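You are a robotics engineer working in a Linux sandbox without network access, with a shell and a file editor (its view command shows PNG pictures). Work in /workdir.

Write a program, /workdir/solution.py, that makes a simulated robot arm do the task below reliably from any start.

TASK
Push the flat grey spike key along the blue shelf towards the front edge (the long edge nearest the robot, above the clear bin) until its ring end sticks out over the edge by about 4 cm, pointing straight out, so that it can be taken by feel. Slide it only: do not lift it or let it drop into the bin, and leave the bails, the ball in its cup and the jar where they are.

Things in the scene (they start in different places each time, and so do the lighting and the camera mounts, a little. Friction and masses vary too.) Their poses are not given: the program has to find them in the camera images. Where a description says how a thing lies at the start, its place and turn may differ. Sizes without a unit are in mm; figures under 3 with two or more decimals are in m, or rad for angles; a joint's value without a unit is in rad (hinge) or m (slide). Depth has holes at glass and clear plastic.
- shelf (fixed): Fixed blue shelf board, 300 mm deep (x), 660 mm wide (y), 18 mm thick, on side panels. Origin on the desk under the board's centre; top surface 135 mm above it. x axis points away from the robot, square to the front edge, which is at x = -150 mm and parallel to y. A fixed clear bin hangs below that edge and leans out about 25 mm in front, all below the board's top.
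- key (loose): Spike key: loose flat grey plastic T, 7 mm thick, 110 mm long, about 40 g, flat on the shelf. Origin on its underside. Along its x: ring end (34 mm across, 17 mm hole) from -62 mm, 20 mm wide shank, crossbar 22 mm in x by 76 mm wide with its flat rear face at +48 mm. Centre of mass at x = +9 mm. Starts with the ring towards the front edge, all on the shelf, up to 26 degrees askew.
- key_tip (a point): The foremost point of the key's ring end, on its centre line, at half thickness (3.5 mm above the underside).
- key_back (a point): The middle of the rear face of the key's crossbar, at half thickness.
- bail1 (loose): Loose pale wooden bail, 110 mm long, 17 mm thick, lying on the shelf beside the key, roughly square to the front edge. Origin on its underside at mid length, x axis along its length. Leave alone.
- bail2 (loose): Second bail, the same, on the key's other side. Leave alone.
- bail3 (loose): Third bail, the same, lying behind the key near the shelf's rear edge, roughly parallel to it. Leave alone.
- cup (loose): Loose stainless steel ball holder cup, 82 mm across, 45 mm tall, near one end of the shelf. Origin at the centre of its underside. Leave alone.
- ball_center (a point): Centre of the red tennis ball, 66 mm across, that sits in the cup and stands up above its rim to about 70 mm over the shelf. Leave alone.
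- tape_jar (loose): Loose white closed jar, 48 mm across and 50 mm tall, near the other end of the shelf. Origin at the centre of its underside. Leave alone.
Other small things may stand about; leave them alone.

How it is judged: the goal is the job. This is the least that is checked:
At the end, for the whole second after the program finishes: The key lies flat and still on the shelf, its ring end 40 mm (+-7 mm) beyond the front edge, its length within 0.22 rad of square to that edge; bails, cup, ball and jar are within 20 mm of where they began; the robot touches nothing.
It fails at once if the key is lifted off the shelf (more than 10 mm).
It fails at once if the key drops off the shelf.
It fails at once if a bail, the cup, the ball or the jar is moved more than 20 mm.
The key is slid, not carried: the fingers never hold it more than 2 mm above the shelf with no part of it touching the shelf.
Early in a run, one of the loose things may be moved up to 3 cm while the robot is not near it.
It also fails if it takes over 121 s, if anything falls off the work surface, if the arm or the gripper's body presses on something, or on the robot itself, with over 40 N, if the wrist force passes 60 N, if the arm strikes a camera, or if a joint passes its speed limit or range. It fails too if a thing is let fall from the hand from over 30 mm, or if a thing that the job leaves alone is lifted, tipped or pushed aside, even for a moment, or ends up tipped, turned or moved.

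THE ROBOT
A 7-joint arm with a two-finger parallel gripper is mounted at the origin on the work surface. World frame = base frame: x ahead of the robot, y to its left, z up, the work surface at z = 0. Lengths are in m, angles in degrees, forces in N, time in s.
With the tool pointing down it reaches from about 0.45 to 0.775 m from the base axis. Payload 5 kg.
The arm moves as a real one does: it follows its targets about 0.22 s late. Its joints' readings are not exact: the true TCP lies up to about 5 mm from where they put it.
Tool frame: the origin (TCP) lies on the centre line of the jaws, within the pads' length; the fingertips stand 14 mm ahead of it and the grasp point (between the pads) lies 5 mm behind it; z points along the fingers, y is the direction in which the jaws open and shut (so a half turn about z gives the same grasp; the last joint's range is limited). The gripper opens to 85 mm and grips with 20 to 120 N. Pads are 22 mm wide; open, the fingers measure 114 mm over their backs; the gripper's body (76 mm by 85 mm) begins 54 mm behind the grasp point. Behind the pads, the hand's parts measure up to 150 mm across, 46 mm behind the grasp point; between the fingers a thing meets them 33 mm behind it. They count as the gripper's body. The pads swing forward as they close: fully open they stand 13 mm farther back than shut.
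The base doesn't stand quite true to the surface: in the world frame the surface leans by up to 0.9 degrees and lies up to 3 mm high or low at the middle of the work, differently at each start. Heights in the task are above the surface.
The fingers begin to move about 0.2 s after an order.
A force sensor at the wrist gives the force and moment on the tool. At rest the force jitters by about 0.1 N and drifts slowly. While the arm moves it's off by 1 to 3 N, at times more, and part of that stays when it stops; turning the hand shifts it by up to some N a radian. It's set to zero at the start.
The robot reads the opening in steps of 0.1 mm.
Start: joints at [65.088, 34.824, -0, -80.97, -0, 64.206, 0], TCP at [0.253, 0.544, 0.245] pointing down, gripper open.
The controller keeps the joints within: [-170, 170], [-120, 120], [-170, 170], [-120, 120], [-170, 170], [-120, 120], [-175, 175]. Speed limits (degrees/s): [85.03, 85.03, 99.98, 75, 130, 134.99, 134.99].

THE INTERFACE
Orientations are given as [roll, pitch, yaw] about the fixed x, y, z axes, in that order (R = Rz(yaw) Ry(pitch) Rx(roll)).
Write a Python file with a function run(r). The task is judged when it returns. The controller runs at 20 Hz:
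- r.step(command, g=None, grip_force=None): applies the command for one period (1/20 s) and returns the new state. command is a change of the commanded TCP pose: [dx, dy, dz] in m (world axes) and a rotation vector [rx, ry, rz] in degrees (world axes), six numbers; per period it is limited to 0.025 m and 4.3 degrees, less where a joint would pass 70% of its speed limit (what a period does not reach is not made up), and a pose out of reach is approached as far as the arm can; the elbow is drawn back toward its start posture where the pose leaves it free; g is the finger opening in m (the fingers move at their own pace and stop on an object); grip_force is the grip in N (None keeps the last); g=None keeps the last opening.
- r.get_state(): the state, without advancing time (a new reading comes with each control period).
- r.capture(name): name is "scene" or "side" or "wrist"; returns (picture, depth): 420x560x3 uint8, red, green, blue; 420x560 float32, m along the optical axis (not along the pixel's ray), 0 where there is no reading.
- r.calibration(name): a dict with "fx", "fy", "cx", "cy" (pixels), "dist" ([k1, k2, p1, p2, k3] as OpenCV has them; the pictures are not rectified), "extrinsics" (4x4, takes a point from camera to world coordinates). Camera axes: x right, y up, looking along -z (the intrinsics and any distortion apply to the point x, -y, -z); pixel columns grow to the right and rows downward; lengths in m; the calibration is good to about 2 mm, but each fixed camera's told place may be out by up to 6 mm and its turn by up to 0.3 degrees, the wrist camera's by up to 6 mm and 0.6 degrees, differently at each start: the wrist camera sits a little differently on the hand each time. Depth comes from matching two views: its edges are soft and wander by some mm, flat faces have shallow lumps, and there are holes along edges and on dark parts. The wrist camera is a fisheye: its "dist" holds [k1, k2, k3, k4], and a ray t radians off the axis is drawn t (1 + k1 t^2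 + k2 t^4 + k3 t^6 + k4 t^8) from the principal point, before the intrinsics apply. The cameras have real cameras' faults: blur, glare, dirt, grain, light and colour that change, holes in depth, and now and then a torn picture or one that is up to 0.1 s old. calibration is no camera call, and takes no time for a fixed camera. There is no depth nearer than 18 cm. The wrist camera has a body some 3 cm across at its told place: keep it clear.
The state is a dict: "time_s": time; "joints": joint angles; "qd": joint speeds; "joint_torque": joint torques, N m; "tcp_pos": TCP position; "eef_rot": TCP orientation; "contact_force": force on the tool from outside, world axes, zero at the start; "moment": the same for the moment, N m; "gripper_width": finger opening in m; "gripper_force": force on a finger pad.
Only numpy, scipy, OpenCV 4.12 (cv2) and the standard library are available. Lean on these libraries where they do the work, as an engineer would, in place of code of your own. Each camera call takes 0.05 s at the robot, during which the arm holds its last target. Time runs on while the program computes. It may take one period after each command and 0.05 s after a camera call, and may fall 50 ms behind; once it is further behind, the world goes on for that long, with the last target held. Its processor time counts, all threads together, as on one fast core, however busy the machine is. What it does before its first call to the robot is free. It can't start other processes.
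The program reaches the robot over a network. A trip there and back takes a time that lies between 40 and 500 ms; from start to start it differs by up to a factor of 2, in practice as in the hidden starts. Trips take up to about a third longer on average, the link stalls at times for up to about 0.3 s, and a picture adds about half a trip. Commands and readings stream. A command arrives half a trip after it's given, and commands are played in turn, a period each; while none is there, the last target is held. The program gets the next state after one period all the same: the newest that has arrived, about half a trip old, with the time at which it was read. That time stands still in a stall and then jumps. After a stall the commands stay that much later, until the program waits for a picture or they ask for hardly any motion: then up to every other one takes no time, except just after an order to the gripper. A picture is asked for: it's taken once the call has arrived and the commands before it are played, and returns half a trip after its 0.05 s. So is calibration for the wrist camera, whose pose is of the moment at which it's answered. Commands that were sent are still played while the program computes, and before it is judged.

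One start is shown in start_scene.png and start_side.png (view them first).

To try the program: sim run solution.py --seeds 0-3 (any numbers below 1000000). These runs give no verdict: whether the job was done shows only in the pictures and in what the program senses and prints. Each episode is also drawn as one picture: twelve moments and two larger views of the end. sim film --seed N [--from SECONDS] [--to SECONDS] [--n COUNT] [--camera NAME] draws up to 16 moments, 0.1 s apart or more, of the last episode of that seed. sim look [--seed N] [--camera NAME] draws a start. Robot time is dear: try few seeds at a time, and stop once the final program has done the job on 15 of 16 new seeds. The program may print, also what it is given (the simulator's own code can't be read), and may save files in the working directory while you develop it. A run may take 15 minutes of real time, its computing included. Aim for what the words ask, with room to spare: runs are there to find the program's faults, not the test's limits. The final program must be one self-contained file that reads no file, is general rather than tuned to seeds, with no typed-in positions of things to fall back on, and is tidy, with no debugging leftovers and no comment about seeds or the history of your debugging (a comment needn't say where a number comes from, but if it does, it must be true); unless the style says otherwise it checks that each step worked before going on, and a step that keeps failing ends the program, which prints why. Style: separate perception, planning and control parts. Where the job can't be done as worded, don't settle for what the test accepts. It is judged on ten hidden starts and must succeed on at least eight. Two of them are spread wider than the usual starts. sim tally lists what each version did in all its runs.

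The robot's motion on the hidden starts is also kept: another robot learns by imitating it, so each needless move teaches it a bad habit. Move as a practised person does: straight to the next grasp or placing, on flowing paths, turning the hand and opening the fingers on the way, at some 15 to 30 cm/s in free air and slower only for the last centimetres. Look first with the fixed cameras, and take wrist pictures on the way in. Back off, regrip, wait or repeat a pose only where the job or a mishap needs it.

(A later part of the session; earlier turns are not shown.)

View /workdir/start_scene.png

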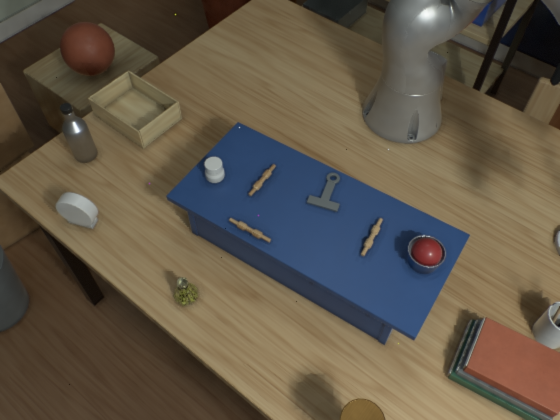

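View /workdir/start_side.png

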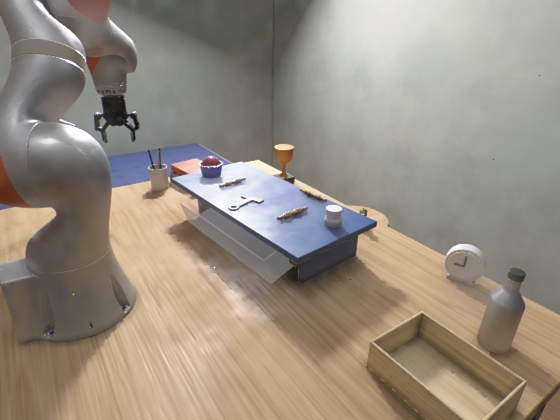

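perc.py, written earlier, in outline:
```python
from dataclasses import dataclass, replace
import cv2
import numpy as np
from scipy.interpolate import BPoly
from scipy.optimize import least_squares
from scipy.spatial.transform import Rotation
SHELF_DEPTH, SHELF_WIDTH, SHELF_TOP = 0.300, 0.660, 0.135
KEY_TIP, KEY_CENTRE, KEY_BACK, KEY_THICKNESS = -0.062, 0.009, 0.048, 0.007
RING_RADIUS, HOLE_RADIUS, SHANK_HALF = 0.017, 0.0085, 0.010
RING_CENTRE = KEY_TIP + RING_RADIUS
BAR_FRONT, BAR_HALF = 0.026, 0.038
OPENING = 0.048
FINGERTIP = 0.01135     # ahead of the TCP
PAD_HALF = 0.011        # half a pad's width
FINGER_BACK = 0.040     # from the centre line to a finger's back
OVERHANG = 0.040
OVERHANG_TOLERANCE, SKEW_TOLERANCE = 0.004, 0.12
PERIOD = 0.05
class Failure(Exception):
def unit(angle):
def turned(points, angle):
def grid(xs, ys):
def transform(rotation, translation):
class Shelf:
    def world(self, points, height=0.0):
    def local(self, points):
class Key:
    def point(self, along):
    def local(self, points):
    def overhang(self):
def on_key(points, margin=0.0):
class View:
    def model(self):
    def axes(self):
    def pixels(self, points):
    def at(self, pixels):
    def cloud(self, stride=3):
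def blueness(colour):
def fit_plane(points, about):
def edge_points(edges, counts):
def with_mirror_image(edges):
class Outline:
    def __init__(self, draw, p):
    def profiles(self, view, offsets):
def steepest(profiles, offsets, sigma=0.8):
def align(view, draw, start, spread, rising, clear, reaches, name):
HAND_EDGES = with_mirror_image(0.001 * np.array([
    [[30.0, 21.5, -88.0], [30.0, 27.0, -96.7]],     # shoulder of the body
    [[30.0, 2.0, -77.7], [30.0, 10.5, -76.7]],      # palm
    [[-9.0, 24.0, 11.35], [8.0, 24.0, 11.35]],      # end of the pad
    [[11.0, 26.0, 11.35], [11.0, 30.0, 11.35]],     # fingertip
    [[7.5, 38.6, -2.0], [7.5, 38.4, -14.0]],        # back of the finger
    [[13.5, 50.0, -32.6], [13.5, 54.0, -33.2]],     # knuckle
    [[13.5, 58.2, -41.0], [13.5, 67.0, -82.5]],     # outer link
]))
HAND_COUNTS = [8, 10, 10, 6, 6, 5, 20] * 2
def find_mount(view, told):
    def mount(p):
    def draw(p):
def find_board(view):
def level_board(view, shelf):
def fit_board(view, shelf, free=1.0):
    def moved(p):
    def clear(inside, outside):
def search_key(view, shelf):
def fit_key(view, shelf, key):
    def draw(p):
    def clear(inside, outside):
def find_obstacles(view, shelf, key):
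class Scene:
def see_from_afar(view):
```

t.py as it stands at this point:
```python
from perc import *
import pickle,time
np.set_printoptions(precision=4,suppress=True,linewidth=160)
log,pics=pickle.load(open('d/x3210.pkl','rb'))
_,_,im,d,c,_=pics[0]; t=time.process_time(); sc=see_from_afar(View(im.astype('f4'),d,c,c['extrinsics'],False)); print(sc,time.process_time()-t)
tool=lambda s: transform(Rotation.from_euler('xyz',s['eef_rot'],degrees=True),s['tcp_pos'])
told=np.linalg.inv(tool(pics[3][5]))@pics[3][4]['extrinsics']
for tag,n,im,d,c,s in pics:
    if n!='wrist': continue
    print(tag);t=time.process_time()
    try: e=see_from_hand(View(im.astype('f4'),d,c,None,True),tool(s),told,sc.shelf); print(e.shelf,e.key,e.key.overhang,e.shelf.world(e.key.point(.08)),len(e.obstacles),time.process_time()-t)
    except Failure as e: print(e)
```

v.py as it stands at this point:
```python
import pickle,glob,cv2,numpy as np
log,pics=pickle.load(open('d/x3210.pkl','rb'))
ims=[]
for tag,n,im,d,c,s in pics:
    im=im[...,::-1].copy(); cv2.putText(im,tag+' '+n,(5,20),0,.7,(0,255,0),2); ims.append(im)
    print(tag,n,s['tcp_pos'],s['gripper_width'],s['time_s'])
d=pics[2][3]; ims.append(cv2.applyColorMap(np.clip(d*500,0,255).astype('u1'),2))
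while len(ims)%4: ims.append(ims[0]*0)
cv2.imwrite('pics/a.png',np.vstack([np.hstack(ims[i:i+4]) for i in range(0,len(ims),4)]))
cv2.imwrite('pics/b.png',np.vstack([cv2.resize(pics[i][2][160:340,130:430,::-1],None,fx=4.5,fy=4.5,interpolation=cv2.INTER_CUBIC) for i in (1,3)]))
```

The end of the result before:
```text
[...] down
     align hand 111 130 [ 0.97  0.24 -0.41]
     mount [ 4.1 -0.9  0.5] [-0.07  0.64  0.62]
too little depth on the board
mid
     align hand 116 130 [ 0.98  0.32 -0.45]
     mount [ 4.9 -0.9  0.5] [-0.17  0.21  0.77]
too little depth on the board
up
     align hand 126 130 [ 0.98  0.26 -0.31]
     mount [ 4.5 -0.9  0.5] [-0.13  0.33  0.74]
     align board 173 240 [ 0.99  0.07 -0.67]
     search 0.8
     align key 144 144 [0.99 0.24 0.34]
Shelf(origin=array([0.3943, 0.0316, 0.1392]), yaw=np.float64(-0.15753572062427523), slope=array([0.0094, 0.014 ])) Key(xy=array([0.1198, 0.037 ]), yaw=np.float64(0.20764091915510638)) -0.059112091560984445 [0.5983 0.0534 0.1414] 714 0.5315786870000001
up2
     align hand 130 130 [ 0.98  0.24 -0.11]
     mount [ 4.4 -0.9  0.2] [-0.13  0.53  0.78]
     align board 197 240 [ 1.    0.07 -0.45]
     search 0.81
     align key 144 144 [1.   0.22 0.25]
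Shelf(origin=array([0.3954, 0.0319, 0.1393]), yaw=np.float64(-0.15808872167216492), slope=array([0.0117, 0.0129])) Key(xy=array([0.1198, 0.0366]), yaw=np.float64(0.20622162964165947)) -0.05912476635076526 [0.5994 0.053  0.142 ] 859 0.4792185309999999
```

```bash
cd /workdir; cat > p_plan.py <<'E'

# ------------------------------------------------------------------ planning
# A hand pose is [x, y, z, yaw] of the TCP in the world, with the fingers pointing down.

SKIM = 0.0035           # fingertips over the board while they push
LOOK_HEIGHT = 0.10      # fingertips over the board for a wrist picture
MIN_RADIUS = 0.45
TURN_RADIUS = 0.05      # the tightest turn that the pushed key is asked to follow
CLEARANCE = 0.003


def hand_pose(shelf, xy, yaw, height):
    """The pose with the fingertips at a place in the shelf frame."""
    place = shelf.world(xy, height + FINGERTIP)
    return np.concatenate([place, np.asarray(shelf.yaw + yaw)[..., None]], -1)


def look_pose(shelf, key, aside):
    """A pose from which the wrist camera sees the key past the fingers."""
    xy = np.array([max(0.04, 0.01 - key.overhang), key.xy[1] + aside])
    pose = hand_pose(shelf, xy, key.yaw, LOOK_HEIGHT)
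    pose[:2] *= max(1.0, MIN_RADIUS / np.hypot(*pose[:2]))
    return pose


def bezier(*controls):
    return BPoly(np.array(controls)[:, None], [0, 1])(np.linspace(0, 1, 100))


def up(height):
    return np.array([0, 0, height, 0])


def travel(start, goal):
    """A low arch through free air."""
    third = (goal - start) / 3
    arch = up(0.25 * np.hypot(*third[:2]))
    return bezier(start, start + third + arch, goal - third + arch, goal)


def descend(start, goal):
    """Over the key, then straight down onto `goal`."""
    return bezier(start, start + (goal - start) * [0.5, 0.5, 0.1, 0.7], goal + up(0.05), goal)


def withdraw(start, direction, goal):
    """Off the key's crossbar, up, and on to `goal`."""
    away = np.r_[-direction * unit(start[3]), 0, 0]
    return bezier(start, start + 0.02 * away + up(0.005), start + 0.02 * away + up(0.07), goal)


@dataclass(frozen=True)
class Stroke:
    """One slide of the key: hand poses, direction along the key's x axis, expected result."""
    path: np.ndarray
    direction: int
    result: Key


def steer(key, overhang, direction):
    """Key poses that bring it to `overhang`, turning it square on the way."""
    centre = key.point(KEY_CENTRE)
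    distance = KEY_CENTRE - KEY_TIP - overhang - centre[0]
    share = np.clip(np.linspace(0, 1, 60) / 0.8, 0, 1)
    limit = 0.8 * abs(distance) / (1.5 * TURN_RADIUS)
    yaws = key.yaw - np.clip(key.yaw, -limit, limit) * share ** 2 * (3 - 2 * share)
    moves = np.cumsum(np.vstack([[0, 0], unit((yaws[1:] + yaws[:-1]) / 2)]), 0)
    centres = centre + moves * distance / moves[-1, 0]
    return [Key(c - KEY_CENTRE * unit(yaw), yaw) for c, yaw in zip(centres, yaws)]


def plan_stroke(scene, skim):
    """The next slide: normally the push, or a draw back if the key has no room left."""
    key = scene.key
    keys, direction = steer(key, OVERHANG, -1), -1
    if abs(keys[-1].yaw) > SKEW_TOLERANCE / 2:
        keys, direction = steer(key, min(key.overhang, OVERHANG) - 0.03), 1
    elif keys[-1].point(KEY_CENTRE)[0] > key.point(KEY_CENTRE)[0]:
        direction = 1
    contact = KEY_BACK + PAD_HALF if direction < 0 else BAR_FRONT - PAD_HALF
    if any(on_key(k.local(scene.obstacles), CLEARANCE).any() for k in keys[::3]):
        raise Failure("something lies in the key's way")
    for gap in (0.010, 0.007, 0.004):
        hands = [Key(key.point(contact - direction * gap), key.yaw)]
        hands += [Key(k.point(contact), k.yaw) for k in keys]
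        size = [PAD_HALF + CLEARANCE, FINGER_BACK + CLEARANCE]
        if not any((np.abs(h.local(scene.obstacles)) < size).all(1).any() for h in hands[::3]):
            path = np.array([hand_pose(scene.shelf, h.xy, h.yaw, skim) for h in hands])
            return Stroke(path, direction, keys[-1])
    raise Failure("no room for the fingers at the key's crossbar")


def timed(path, speed, speed_up, slow_down):
    """One pose per period along a path, with smooth ramps of the given durations."""
    steps = np.linalg.norm(np.diff(path, axis=0) * [1, 1, 1, 0.03], axis=1)
    arc = np.r_[0, np.cumsum(steps)]
    duration = max(arc[-1] / speed + (speed_up + slow_down) / 2, speed_up + slow_down)
    count = int(np.ceil(duration / PERIOD))
    t = (np.arange(count) + 0.5) * PERIOD
    ramp = np.minimum(1, np.minimum(t / speed_up, (count * PERIOD - t) / slow_down))
    done = np.cumsum(1 - np.cos(np.pi * ramp))
    return np.stack([np.interp(done / done[-1] * arc[-1], arc, axis) for axis in path.T], 1)


# ------------------------------------------------------------------- control

class Bumped(Exception):
    """The hand met more resistance than sliding the key can give."""


class Arm:
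    """Streams hand poses to the robot and takes pictures."""

    def __init__(self, robot):
        self.robot = robot
        self.state = robot.get_state()
        self.target = np.r_[self.state["tcp_pos"], np.radians(self.state["eef_rot"][2])]
        self.lenses = {name: robot.calibration(name) for name in ("scene", "wrist")}
        self.told_mount = np.linalg.inv(self.tool) @ self.lenses["wrist"]["extrinsics"]

    @property
    def tool(self):
        return transform(Rotation.from_euler("xyz", self.state["eef_rot"], degrees=True), self.state["tcp_pos"])

    def step(self, pose):
        change = pose - self.target
        self.state = self.robot.step([*change[:3], 0, 0, np.degrees(change[3])], g=OPENING)
        self.target = pose

    def follow(self, poses, force_limit=10.0):
        rest = self.state["contact_force"]
        for pose in poses:
            self.step(pose)
            if np.linalg.norm(self.state["contact_force"] - rest) > force_limit:
                raise Bumped

    def settle(self):
        """Hold until the arm reports that it has all but arrived."""
        for _ in range(60):
            self.step(self.target)
            if (np.linalg.norm(self.state["tcp_pos"] - self.target[:3]) < 0.002
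                    and abs(self.state["gripper_width"] - OPENING) < 0.001):
                return
        raise Failure("the hand did not reach its pose")

    def picture(self, name):
        colour, depth = self.robot.capture(name)
        self.state = self.robot.get_state()
        lens = self.lenses[name]
        return View(colour.astype(np.float32), depth, lens, lens["extrinsics"], name == "wrist")

E
sed -i 's/def steer(key, overhang, direction)/def steer(key, overhang)/; s/steer(key, OVERHANG, -1)/steer(key, OVERHANG)/' p_plan.py
cat > p_rec.py <<'E'

import pickle,os,time as _t
class Rec:
    def __init__(s,r): s.r=r; s.log=[]; s.pics=[]; s.f='/workdir/d/%s_%d_%d.pkl'%(TAG,_t.time()%100000,os.getpid()); s.cal={}; print(s.f)
    def get_state(s): return s.r.get_state()
    def calibration(s,n): s.cal[n]=(s.r.calibration(n),s.r.get_state()); return s.cal[n][0]
    def step(s,c,**k): st=s.r.step(c,**k); s.log.append((c,st)); return st
    def capture(s,n): p=s.r.capture(n); s.pics.append((n,p,s.r.get_state())); return p
    def dump(s,**k): pickle.dump(dict(log=s.log,pics=s.pics,cal=s.cal,**k),open(s.f,'wb'))
def touch(arm,start):
    for _ in range(14): arm.step(arm.target)
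    h=[]
    for i in range(200):
        arm.step(arm.target-up(.00007)); h.append((arm.state['tcp_pos'][2],arm.state['contact_force'][2]))
        base=np.median([f for z,f in h[-15:-3]]) if i>6 else h[0][1]
        if h[-1][1]-base>1.8: break
    zc=h[-1][0]+.00004
    arm.step(arm.target+up(.003))
    return zc
E
cat > x_main.py <<'E'
TAG='cal'
def run(r):
    r=Rec(r); arm=Arm(r)
    sc=see_from_afar(arm.picture('scene')); print(sc.shelf,sc.key)
    arm.follow(timed(travel(arm.target,look_pose(sc.shelf,sc.key,.03)),.28,.5,.6)); arm.settle()
    v=arm.picture('wrist'); r.dump(); sc=see_from_hand(v,arm.tool,arm.told_mount,sc.shelf); print(sc.shelf,sc.key,sc.key.overhang)
    st=plan_stroke(sc,.003)
    arm.follow(timed(descend(arm.target,st.path[0]),.2,.35,.7))
    zc=touch(arm,None); dz=zc-(st.path[0][2]-.003); print('TOUCH dz',dz*1e3); txy=arm.target[:2]
    path=st.path+up(dz+.0005)
    arm.follow(timed(np.array([arm.target,path[0]]),.1,.2,.2),100)
    for _ in range(15): arm.step(arm.target)
    arm.follow(timed(path,.09,.4,.7)); arm.follow([arm.target]*2)
    arm.follow(timed(withdraw(arm.target,st.direction,look_pose(sc.shelf,st.result,0)),.2,.4,.4)); arm.settle()
    v=arm.picture('wrist'); r.dump(zc=zc,txy=txy,end=path[-1]); s2=see_from_hand(v,arm.tool,arm.told_mount,sc.shelf); print('END',s2.key,s2.key.overhang,st.result)
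E
cat p_head.py p_perc.py p_plan.py p_rec.py x_main.py > x.py; sim run x.py --seeds 1-4
```

```text
seed 1: ran (19.95 s, 0.07 s of it while the program computed)
  peaks (forces smoothed over 0.04 s; joint_speed as a share of its limit): {'wrist_N': 17.03, 'joint_speed': 0.44}
  printed:
    /workdir/d/cal_15482_4585.pkl
         search 0.71
    Shelf(origin=array([0.50622331, 0.12283905, 0.13048401]), yaw=np.float64(0.1442110219103882), slope=array([-0.01415259,  0.0003483 ])) Key(xy=array([ 0.09  , -0.0075]), yaw=np.float64(-0.10471975511965978))
         align hand 92 130 [0.88 0.28 0.34]
         mount [ 1.7  3.5 -0.9] [-0.31  2.02 -0.12]
         align board 202 240 [ 1.    0.07 -0.7 ]
         search 0.75
         align key 144 144 [0.92 0.21 0.19]
    Shelf(origin=array([0.51348713, 0.12565023, 0.13619564]), yaw=np.float64(0.1368619604352215), slope=array([ 0.02490442, -0.00049481])) Key(xy=array([ 0.09241872, -0.00703466]), yaw=np.float64(-0.08171799938453303)) -0.03062561467192855
    TOUCH dz -5.063088989037373
         align hand 94 130 [0.87 0.3  0.15]
         mount [ 3.5  3.3 -0.3] [-0.33  0.64 -0.12]
         align board 197 240 [ 1.    0.08 -0.45]
         search 0.53
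         align key 116 116 [1.   0.12 0.25]
    END Key(xy=array([ 0.02962358, -0.0074958 ]), yaw=np.float64(0.0030126031092909166)) 0.03237614041225047 Key(xy=array([ 0.022     , -0.00546779]), yaw=np.float64(0.0))
seed 2: ran (17.31 s, 0.12 s of it while the program computed)
  peaks (forces smoothed over 0.04 s; joint_speed as a share of its limit): {'wrist_N': 13.11, 'joint_speed': 0.33}
  printed:
    /workdir/d/cal_15482_4584.pkl
         search 0.69
    Shelf(origin=array([0.4997886 , 0.07077788, 0.12819593]), yaw=np.float64(-0.12768512530579482), slope=array([0.00191254, 0.01413957])) Key(xy=array([0.1075, 0.02  ]), yaw=np.float64(-0.4188790204786391))
         align hand 120 130 [0.98 0.27 0.1 ]
         mount [ 5.3  0.1 -1.4] [ 0.43  0.59 -0.21]
         align board 180 240 [ 1.    0.06 -0.56]
         search 0.7
         align key 144 144 [1.   0.12 0.38]
    Shelf(origin=array([0.51012434, 0.06135738, 0.13581762]), yaw=np.float64(-0.12537697203950593), slope=array([0.01699348, 0.00830986])) Key(xy=array([0.10807276, 0.0201111 ]), yaw=np.float64(-0.40128635122547224)) -0.050998085037370716
    TOUCH dz -1.6444315084781225
         align hand 121 130 [1.   0.22 0.12]
         mount [ 5.2  0.3 -1.5] [ 0.42  0.69 -0.05]
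         align board 195 240 [ 1.    0.06 -0.5 ]
         search 0.48
         align key 110 110 [1.   0.23 0.25]
    END Key(xy=array([0.0248957, 0.0280243]), yaw=np.float64(0.00019357413946748597)) 0.03710429564030859 Key(xy=array([0.022     , 0.03039946]), yaw=np.float64(0.0))
seed 3: ran (16.48 s, 0.11 s of it while the program computed)
  peaks (forces smoothed over 0.04 s; joint_speed as a share of its limit): {'wrist_N': 15.87, 'joint_speed': 0.35}
  printed:
    /workdir/d/cal_15483_4586.pkl
         search 0.64
    Shelf(origin=array([0.49238311, 0.04992556, 0.13095968]), yaw=np.float64(0.0262694147507578), slope=array([0.01979462, 0.00485175])) Key(xy=array([ 0.08 , -0.005]), yaw=np.float64(-0.3141592653589793))
         align hand 127 130 [0.94 0.31 0.01]
         mount [ 0.8 -0.6  2.1] [-0.3   0.29  0.07]
         align board 215 240 [ 1.    0.08 -0.54]
         search 0.78
         align key 144 144 [1.   0.18 0.43]
    Shelf(origin=array([0.49483074, 0.04932055, 0.13317792]), yaw=np.float64(0.021178491196783063), slope=array([0.0198483 , 0.00499192])) Key(xy=array([ 0.08005476, -0.00602338]), yaw=np.float64(-0.3040739322869246)) -0.02089903050058184
    TOUCH dz -0.7898432917717024
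         align hand 119 130 [0.96 0.24 0.06]
         mount [0.6 1.4 2.2] [0.22 0.37 0.62]
         align board 213 240 [ 1.    0.08 -0.41]
         search 0.5
         align key 109 110 [0.98 0.22 0.26]
    END Key(xy=array([ 0.02425638, -0.00314668]), yaw=np.float64(0.00071383323573469)) 0.03774360886701311 Key(xy=array([ 0.022     , -0.00167705]), yaw=np.float64(0.0))
seed 4: ran (16.18 s, 0.07 s of it while the program computed)
  peaks (forces smoothed over 0.04 s; joint_speed as a share of its limit): {'wrist_N': 20.22, 'joint_speed': 0.37}
  printed:
    /workdir/d/cal_15483_4587.pkl
         search 0.66
    Shelf(origin=array([ 0.48079221, -0.04819563,  0.14464098]), yaw=np.float64(-0.12396269189213628), slope=array([-0.01319551, -0.00461328])) Key(xy=array([ 0.105 , -0.0125]), yaw=np.float64(-0.3141592653589793))
         align hand 126 130 [0.84 0.33 0.26]
         mount [ 1.  -0.2 -2.4] [-0.24 -0.34  0.11]
         align board 192 240 [ 0.99  0.08 -0.35]
         search 0.77
         align key 144 144 [1.   0.17 0.37]
    Shelf(origin=array([ 0.48658872, -0.04982759,  0.13825097]), yaw=np.float64(-0.12437431229426944), slope=array([-0.01257697, -0.00040438])) Key(xy=array([ 0.10894789, -0.01116796]), yaw=np.float64(-0.2901159777207487)) -0.049538821325220285
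    TOUCH dz 2.8844906616768693
         align hand 128 130 [0.83 0.27 0.15]
         mount [ 1.6  0.8 -2.6] [ 0.   -0.59  0.47]
         align board 197 240 [ 0.99  0.07 -0.54]
         search 0.52
         align key 107 108 [ 0.87  0.25 -0.02]
    END Key(xy=array([ 0.0224131 , -0.00460496]), yaw=np.float64(-0.006290059667078391)) 0.03958567465888048 Key(xy=array([ 0.022     , -0.00365699]), yaw=np.float64(0.0))
seed 1 drawn, picture: /workdir/pics/film_9_1.png
seed 2 drawn, picture: /workdir/pics/film_9_2.png
seed 3 drawn, picture: /workdir/pics/film_9_3.png
seed 4 drawn, picture: /workdir/pics/film_9_4.png
4 run
```

```bash
cd /workdir; cat > ld.py <<'E'
import pickle,glob,numpy as np
from perc import *
np.set_printoptions(precision=2,suppress=True,linewidth=170)
tool=lambda s: transform(Rotation.from_euler('xyz',s['eef_rot'],degrees=True),s['tcp_pos'])
def load(pat='d/cal_*.pkl'):
    R=[]
    for f in sorted(glob.glob(pat)):
        o=pickle.load(open(f,'rb')); c,s=o['cal']['wrist']; o['f']=f
        o['told']=np.linalg.inv(tool(s))@c['extrinsics']; cs=o['cal']['scene'][0]
        o['scene']=[View(p[0].astype('f4'),p[1],cs,cs['extrinsics'],False) for n,p,s in o['pics'] if n=='scene']
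        o['views']=[(View(p[0].astype('f4'),p[1],c,None,True),tool(s)) for n,p,s in o['pics'] if n=='wrist']
        R.append(o)
    return R
def old():
    log,pics=pickle.load(open('d/x3210.pkl','rb')); _,_,im,d,c,_=pics[0]
    return dict(f='old',scene=[View(im.astype('f4'),d,c,c['extrinsics'],False)],told=np.linalg.inv(tool(pics[3][5]))@pics[3][4]['extrinsics'],views=[(View(im.astype('f4'),d,c,None,True),tool(s)) for t,n,im,d,c,s in pics if n=='wrist' and t in('look2','up2')],zc=.15097,txy=np.array([.5875,.0576]))
E
cat > t.py <<'E'
from ld import *
rows=[]
for o in load():
    row=[];print(o['told'][:3,3]*1e3)
    for v,T in o['views']:
        m=find_mount(v,o['told']); p=replace(v,pose=m).pixels(edge_points(HAND_EDGES,HAND_COUNTS)[0])
        z=cv2.resize((255*(v.colour[205:345,130:430,::-1]/255)**.7).astype('u1'),None,fx=3.5,fy=3.5,interpolation=cv2.INTER_CUBIC)
        for q in p: cv2.circle(z,tuple(np.rint((q-[130,205]+.5)*3.5-.5).astype(int).tolist()),1,(0,0,255),-1)
        row.append(z)
    rows.append(np.hstack(row))
cv2.imwrite('pics/a.png',np.vstack(rows))
E
python3 t.py >/dev/null
```

View /workdir/pics/a.png

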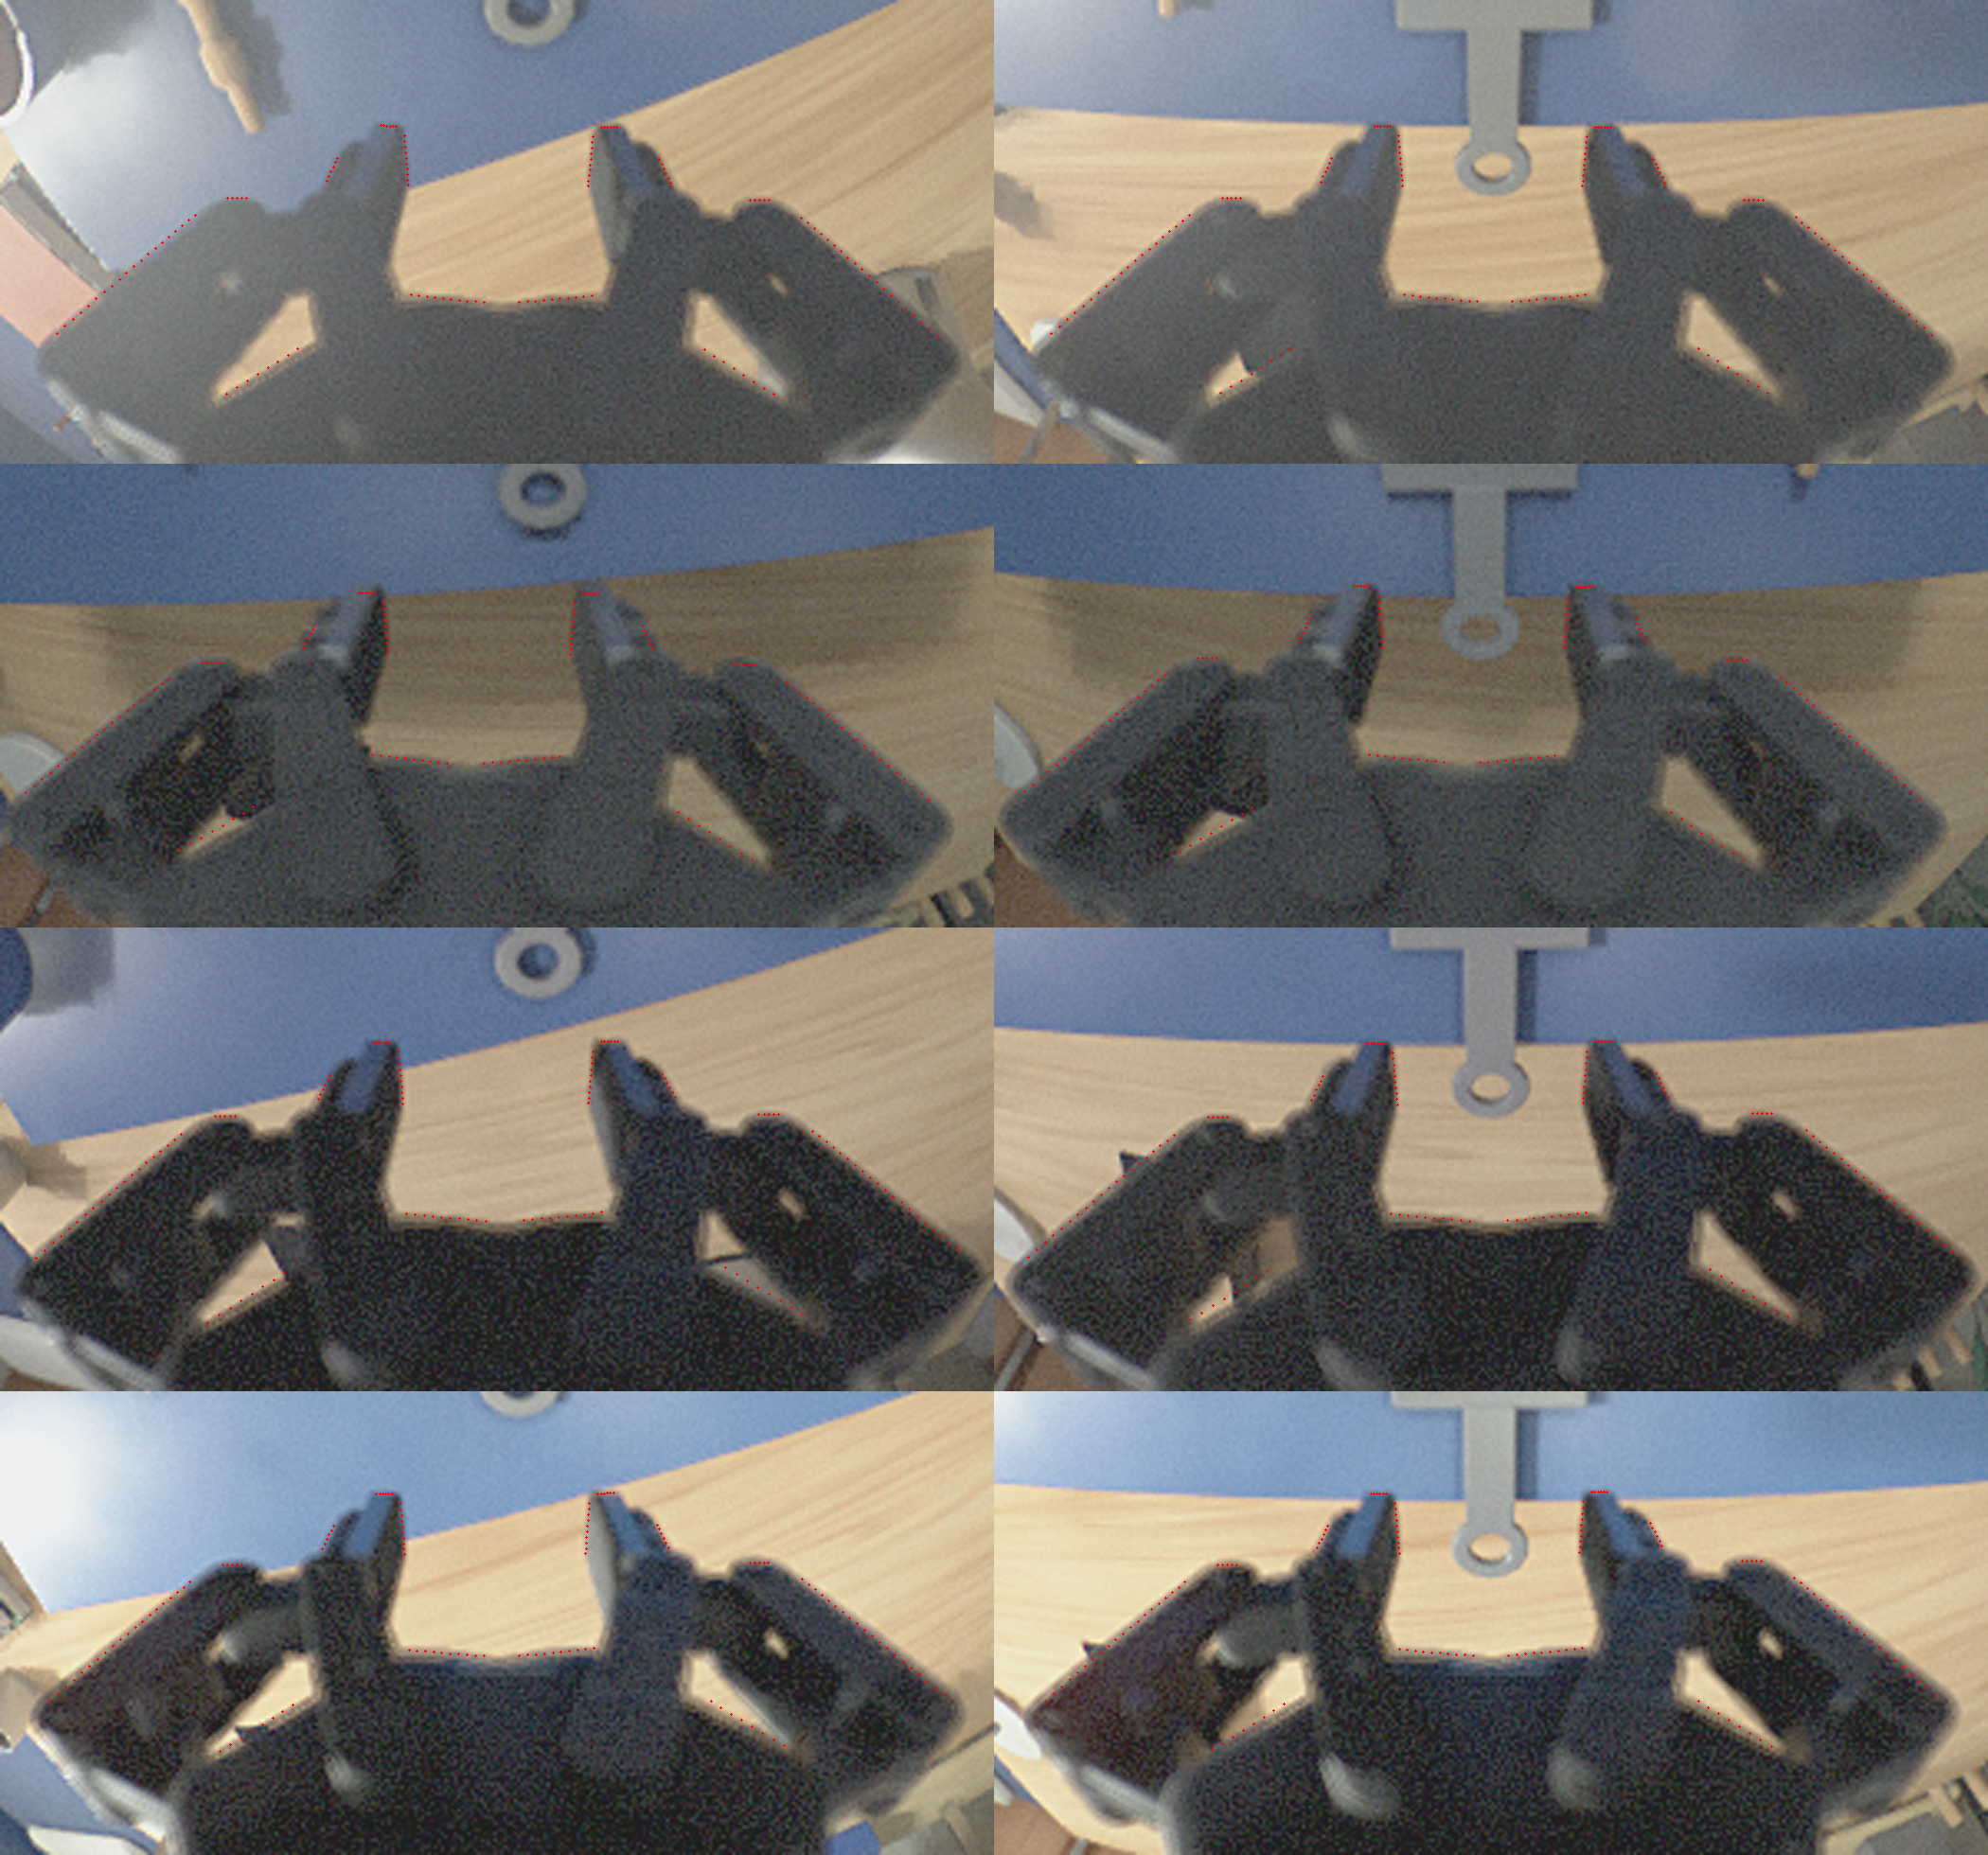

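```bash
cd /workdir; cat > ba.py <<'E'
from ld import *
import perc,sys,io,contextlib
GAM=float(sys.argv[1]); MODE=sys.argv[2]
R=load()+[old()]
def crossing(prof,off):
    lo,hi=prof[:,:4].mean(1),prof[:,-4:].mean(1)
    return off[-1]+.125-.25*np.clip((prof-lo[:,None])/(hi-lo)[:,None],-.1,1.1).sum(1)
def mount(told,p): return transform(Rotation.from_rotvec(p[3:]) * Rotation.from_matrix(told[:3, :3]), told[:3, 3] + p[:3])
E0=HAND_EDGES[:7].copy(); cam=np.array([.077,0,-.129])
ray=E0-cam; ray/=np.linalg.norm(ray,axis=2,keepdims=True)
nrm=np.cross(ray,(E0[:,1]-E0[:,0])[:,None]); nrm/=np.linalg.norm(nrm,axis=2,keepdims=True)
def model(q): q=q.reshape(7,3); return with_mirror_image(E0+nrm*q[:,:2,None]+ray*q[:,2,None,None])
obs=[];P0=[]
with contextlib.redirect_stdout(io.StringIO()):
  for i,o in enumerate(R):
    far=see_from_afar(o['scene'][0]); o['far']=far
    for j,(v,T) in enumerate(o['views']):
        m=find_mount(v,o['told']); vv=replace(v,pose=m); pts,st=edge_points(HAND_EDGES,HAND_COUNTS)
        ol=Outline(lambda p: vv.pixels(np.stack([pts,pts+st])),np.zeros(1))
        off=np.arange(-4.5,4.6,.25)
        for _ in range(2):
            col=ol.profiles(v,off); ins,out=col[:,:4].mean(1).sum(-1),col[:,-4:].mean(1).sum(-1)
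            use=out>1.4*ins+15; f=np.where(use,crossing(((col/255)**GAM).sum(-1),off),0); ol.pixels=ol.pixels+np.clip(f,-1.5,1.5)[:,None]*ol.normals
        W=T@m; vw=replace(v,pose=W); sd=level_board(vw,far.shelf); sr=fit_board(vw,sd); k=fit_key(vw,sr,search_key(vw,sr))
        s=sd if MODE=='d' else sr
        tocam=lambda X:(X-W[:3,3])@W[:3,:3]
        obs.append(dict(i=i,j=j,v=v,T=T,tgt=ol.pixels,N=ol.normals,use=use,plane=tocam(s.world(np.array([[0,0],[.2,0],[.1,.1]]))),back=tocam(sr.world(k.point(KEY_BACK),.005)),dd=sd.world([.12,0])[2]-sr.world([.12,0])[2]))
    P0.append(np.r_[m[:3,3]-o['told'][:3,3],0,0,0])
n=len(R)
def extra(ob,m):
    o=R[ob['i']]; W=ob['T']@m; X=ob['plane']@W[:3,:3].T+W[:3,3]; c=np.linalg.solve(np.c_[X[:,:2]-o['txy'],np.ones(3)],X[:,2])
    dz=o['zc']-FINGERTIP-c[2]; ds=c[:2]-o['far'].shelf.slope; dx=0
    if ob['j']==1 and 'end' in o: dx=(W[:2,:3]@ob['back']+W[:2,3]-o['end'][:2])@unit(o['end'][3])+PAD_HALF
    return dz,ds,dx
def res(x,show=False):
    q=x[:21];E=model(q); pts,_=edge_points(E,HAND_COUNTS); r=[(q.reshape(7,3)/[.002,.002,.008]).ravel(),q.reshape(7,3)[2:4,2]/.001]
    P=x[21:21+6*n].reshape(n,6); r.append((P/([.003]*3+[.004]*3)).ravel())
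    for ob,dl in zip(obs,x[21+6*n:]):
        m=mount(R[ob['i']]['told'],P[ob['i']]); e=(np.sum((replace(ob['v'],pose=m).pixels(pts)-ob['tgt'])*ob['N'],1)+dl*1000)
        eu=e[ob['use']]/.7; r.append(np.sign(eu)*np.sqrt(np.log1p(eu**2*2)/2)); r.append([dl*1000/.3])
        dz,ds,dx=extra(ob,m); r+= [[dz/.0005,dx/.0004],ds/.006]
        if show: print(ob['i'],'dz %.2f dx %.2f dil %.2f med %.2f dd %.2f'%(dz*1e3,dx*1e3,dl*1e3,np.median(abs(e[ob['use']])),ob['dd']*1e3),np.degrees(ds),P[ob['i']][:3]*1e3,np.degrees(P[ob['i']][3:]))
    return np.concatenate(r)
x0=np.r_[np.zeros(21),np.ravel(P0),np.zeros(len(obs))]
f=least_squares(res,x0,x_scale=.001,max_nfev=25); res(f.x,True); print(f.cost); print(f.x[:21].reshape(7,3).T*1e3)
print((model(f.x[:21])[:7]*1e3).round(1).tolist())
E
export OMP_NUM_THREADS=1; for a in "1 r" "2.2 r" "1 d" "2.2 d"; do (python3 ba.py $a > "o_${a// /_}.txt" 2>&1 &) ; done; sleep 45; tail -n 30 o_*.txt
```

```text
==> o_1_d.txt <==
0 dz -0.16 dx 0.00 dil 0.07 med 0.18 dd 0.24 [ 0.21 -0.05] [ 4.69 -0.39 -0.21] [ 0.28 -0.12 -0.27]
0 dz -0.53 dx -0.22 dil 0.02 med 0.16 dd 0.31 [ 0.19 -0.09] [ 4.69 -0.39 -0.21] [ 0.28 -0.12 -0.27]
1 dz 0.65 dx 0.00 dil -0.16 med 0.29 dd -2.51 [ 0.18 -0.09] [2.75 3.73 0.65] [-0.28  0.01  0.16]
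1 dz 0.50 dx 0.63 dil -0.04 med 0.29 dd -1.70 [ 0.21 -0.11] [2.75 3.73 0.65] [-0.28  0.01  0.16]
2 dz 0.05 dx 0.00 dil -0.07 med 0.20 dd 0.04 [-0.31  0.15] [ 0.07 -0.49  2.8 ] [-0.23 -0.11  0.08]
2 dz -0.28 dx 0.19 dil -0.00 med 0.19 dd 0.62 [-0.34  0.07] [ 0.07 -0.49  2.8 ] [-0.23 -0.11  0.08]
3 dz 0.04 dx 0.00 dil 0.04 med 0.18 dd 2.04 [0.11 0.24] [-0.36 -0.23 -3.22] [-0.2  -0.21  0.17]
3 dz -0.16 dx -0.30 dil 0.10 med 0.19 dd 1.19 [0.09 0.11] [-0.36 -0.23 -3.22] [-0.2  -0.21  0.17]
4 dz 0.27 dx 0.00 dil -0.06 med 0.18 dd -1.08 [ 0.32 -0.07] [ 3.47 -2.31  1.65] [-0.34 -0.01  0.18]
4 dz -0.04 dx 0.00 dil -0.10 med 0.19 dd -0.30 [ 0.36 -0.07] [ 3.47 -2.31  1.65] [-0.34 -0.01  0.18]
129.2293161681466
[[ 1.92  1.47  0.23  1.6   0.82  1.28  1.57]
 [ 1.49  1.51 -0.16  1.19  0.72  1.38  0.39]
 [17.06 15.81  0.02 -0.29 -1.48 -7.99 -6.86]]
[[[16.6, 25.8, -78.2], [16.3, 33.3, -88.6]], [[18.2, 2.6, -67.0], [18.4, 13.0, -66.1]], [[-9.0, 24.2, 11.3], [8.0, 23.8, 11.4]], [[9.7, 26.0, 10.4], [10.0, 29.9, 10.6]], [[7.8, 37.5, -3.2], [7.9, 37.4, -15.2]], [[16.4, 46.7, -39.4], [16.3, 50.5, -39.9]], [[15.8, 54.0, -46.1], [17.4, 62.3, -85.6]]]

==> o_1_r.txt <==
0 dz 0.17 dx 0.00 dil 0.06 med 0.20 dd 0.24 [ 0.23 -0.15] [ 4.61 -0.48 -0.16] [ 0.26 -0.05 -0.29]
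0 dz -0.07 dx -0.04 dil 0.01 med 0.15 dd 0.31 [ 0.18 -0.15] [ 4.61 -0.48 -0.16] [ 0.26 -0.05 -0.29]
1 dz -0.79 dx 0.00 dil -0.06 med 0.35 dd -2.51 [ 0.07 -0.09] [2.82 3.65 1.43] [-0.27 -0.15  0.12]
1 dz -0.28 dx 0.03 dil 0.06 med 0.28 dd -1.70 [ 0.02 -0.12] [2.82 3.65 1.43] [-0.27 -0.15  0.12]
2 dz 0.07 dx 0.00 dil -0.09 med 0.19 dd 0.04 [-0.32  0.14] [-0.   -0.64  2.74] [-0.27 -0.06  0.04]
2 dz 0.34 dx 0.33 dil -0.03 med 0.18 dd 0.62 [-0.32  0.08] [-0.   -0.64  2.74] [-0.27 -0.06  0.04]
3 dz 1.09 dx 0.00 dil -0.04 med 0.18 dd 2.04 [0.23 0.15] [-0.41 -0.34 -3.98] [-0.24 -0.13  0.14]
3 dz 0.02 dx 0.02 dil 0.01 med 0.16 dd 1.19 [0.22 0.04] [-0.41 -0.34 -3.98] [-0.24 -0.13  0.14]
4 dz -0.40 dx 0.00 dil -0.04 med 0.19 dd -1.08 [ 0.38 -0.23] [ 3.41 -2.46  2.  ] [-0.38 -0.01  0.13]
4 dz 0.20 dx 0.00 dil -0.10 med 0.17 dd -0.30 [ 0.32 -0.17] [ 3.41 -2.46  2.  ] [-0.38 -0.01  0.13]
133.93932762444803
[[ 2.09  1.7   0.21  1.55  0.77  1.39  1.57]
 [ 1.66  1.75 -0.18  1.12  0.67  1.49  0.41]
 [21.32 23.32  0.01 -0.26 -2.22 -2.91 -6.53]]
[[[13.4, 27.1, -75.6], [13.0, 35.1, -86.5]], [[13.0, 2.8, -61.7], [13.3, 14.1, -60.7]], [[-9.0, 24.2, 11.3], [8.0, 23.8, 11.4]], [[9.7, 26.0, 10.5], [10.1, 30.0, 10.6]], [[8.2, 37.4, -3.9], [8.3, 37.2, -15.8]], [[13.8, 48.7, -35.6], [13.7, 52.6, -36.2]], [[15.7, 54.1, -45.9], [17.2, 62.5, -85.5]]]

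==> o_2.2_d.txt <==
0 dz -0.17 dx 0.00 dil 0.03 med 0.15 dd 0.24 [ 0.19 -0.05] [ 4.74 -0.33 -0.22] [ 0.27 -0.13 -0.22]
0 dz -0.54 dx -0.24 dil 0.03 med 0.15 dd 0.31 [ 0.18 -0.09] [ 4.74 -0.33 -0.22] [ 0.27 -0.13 -0.22]
1 dz 0.69 dx 0.00 dil -0.15 med 0.30 dd -2.51 [ 0.19 -0.09] [2.76 3.64 0.7 ] [-0.27  0.03  0.11]
1 dz 0.55 dx 0.68 dil -0.12 med 0.24 dd -1.70 [ 0.22 -0.1 ] [2.76 3.64 0.7 ] [-0.27  0.03  0.11]
2 dz 0.05 dx 0.00 dil -0.01 med 0.20 dd 0.04 [-0.28  0.17] [-0.05 -0.36  2.81] [-0.21 -0.09  0.12]
2 dz -0.28 dx 0.16 dil 0.07 med 0.17 dd 0.62 [-0.32  0.09] [-0.05 -0.36  2.81] [-0.21 -0.09  0.12]
3 dz -0.00 dx 0.00 dil 0.07 med 0.19 dd 2.04 [0.12 0.22] [-0.52 -0.23 -3.25] [-0.22 -0.19  0.18]
3 dz -0.21 dx -0.38 dil 0.10 med 0.19 dd 1.19 [0.11 0.09] [-0.52 -0.23 -3.25] [-0.22 -0.19  0.18]
4 dz 0.22 dx 0.00 dil -0.09 med 0.15 dd -1.08 [ 0.31 -0.09] [ 3.48 -2.27  1.61] [-0.36 -0.03  0.22]
4 dz -0.06 dx 0.00 dil -0.10 med 0.18 dd -0.30 [ 0.34 -0.09] [ 3.48 -2.27  1.61] [-0.36 -0.03  0.22]
122.23015586504312
[[ 1.66  1.2   0.01  1.35  0.7   0.94  1.32]
 [ 1.33  1.2  -0.3   1.13  0.45  1.08  0.15]
 [16.89 15.47  0.04 -0.29 -0.53 -9.36 -7.23]]
[[[16.9, 25.9, -78.2], [16.6, 33.4, -88.6]], [[18.7, 2.5, -67.1], [18.9, 12.9, -66.1]], [[-9.0, 24.0, 11.4], [8.0, 23.7, 11.4]], [[9.9, 26.0, 10.5], [10.1, 29.9, 10.6]], [[7.4, 37.8, -2.4], [7.6, 37.9, -14.4]], [[17.4, 46.2, -40.3], [17.3, 49.9, -40.8]], [[16.2, 54.0, -46.3], [17.8, 62.2, -85.8]]]

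==> o_2.2_r.txt <==
0 dz 0.19 dx 0.00 dil 0.02 med 0.14 dd 0.24 [ 0.21 -0.15] [ 4.67 -0.41 -0.15] [ 0.25 -0.07 -0.24]
0 dz -0.06 dx -0.05 dil 0.02 med 0.14 dd 0.31 [ 0.16 -0.16] [ 4.67 -0.41 -0.15] [ 0.25 -0.07 -0.24]
1 dz -0.77 dx 0.00 dil -0.04 med 0.34 dd -2.51 [ 0.08 -0.08] [2.83 3.6  1.46] [-0.26 -0.14  0.09]
1 dz -0.25 dx 0.08 dil -0.02 med 0.23 dd -1.70 [ 0.03 -0.11] [2.83 3.6  1.46] [-0.26 -0.14  0.09]
2 dz 0.07 dx 0.00 dil -0.03 med 0.21 dd 0.04 [-0.29  0.15] [-0.13 -0.48  2.75] [-0.24 -0.04  0.08]
2 dz 0.34 dx 0.30 dil 0.04 med 0.18 dd 0.62 [-0.3   0.11] [-0.13 -0.48  2.75] [-0.24 -0.04  0.08]
3 dz 1.04 dx 0.00 dil -0.01 med 0.19 dd 2.04 [0.24 0.13] [-0.57 -0.34 -4.  ] [-0.25 -0.11  0.15]
3 dz -0.03 dx -0.07 dil 0.02 med 0.16 dd 1.19 [0.24 0.02] [-0.57 -0.34 -4.  ] [-0.25 -0.11  0.15]
4 dz -0.45 dx 0.00 dil -0.08 med 0.15 dd -1.08 [ 0.37 -0.26] [ 3.42 -2.46  1.95] [-0.41 -0.03  0.17]
4 dz 0.17 dx 0.00 dil -0.09 med 0.18 dd -0.30 [ 0.3 -0.2] [ 3.42 -2.46  1.95] [-0.41 -0.03  0.17]
126.13712148653343
[[ 1.81  1.4  -0.01  1.31  0.64  1.03  1.32]
 [ 1.49  1.4  -0.32  1.05  0.41  1.18  0.17]
 [21.29 22.8   0.03 -0.26 -1.56 -4.38 -6.7 ]]
[[[13.7, 27.3, -75.5], [13.2, 35.2, -86.4]], [[13.6, 2.8, -61.8], [13.9, 14.0, -60.9]], [[-9.0, 24.0, 11.4], [8.0, 23.7, 11.4]], [[9.9, 26.0, 10.6], [10.2, 30.0, 10.7]], [[7.9, 37.6, -3.3], [8.1, 37.6, -15.3]], [[14.8, 48.2, -36.5], [14.7, 52.0, -37.1]], [[15.9, 54.2, -46.0], [17.5, 62.6, -85.5]]]
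```

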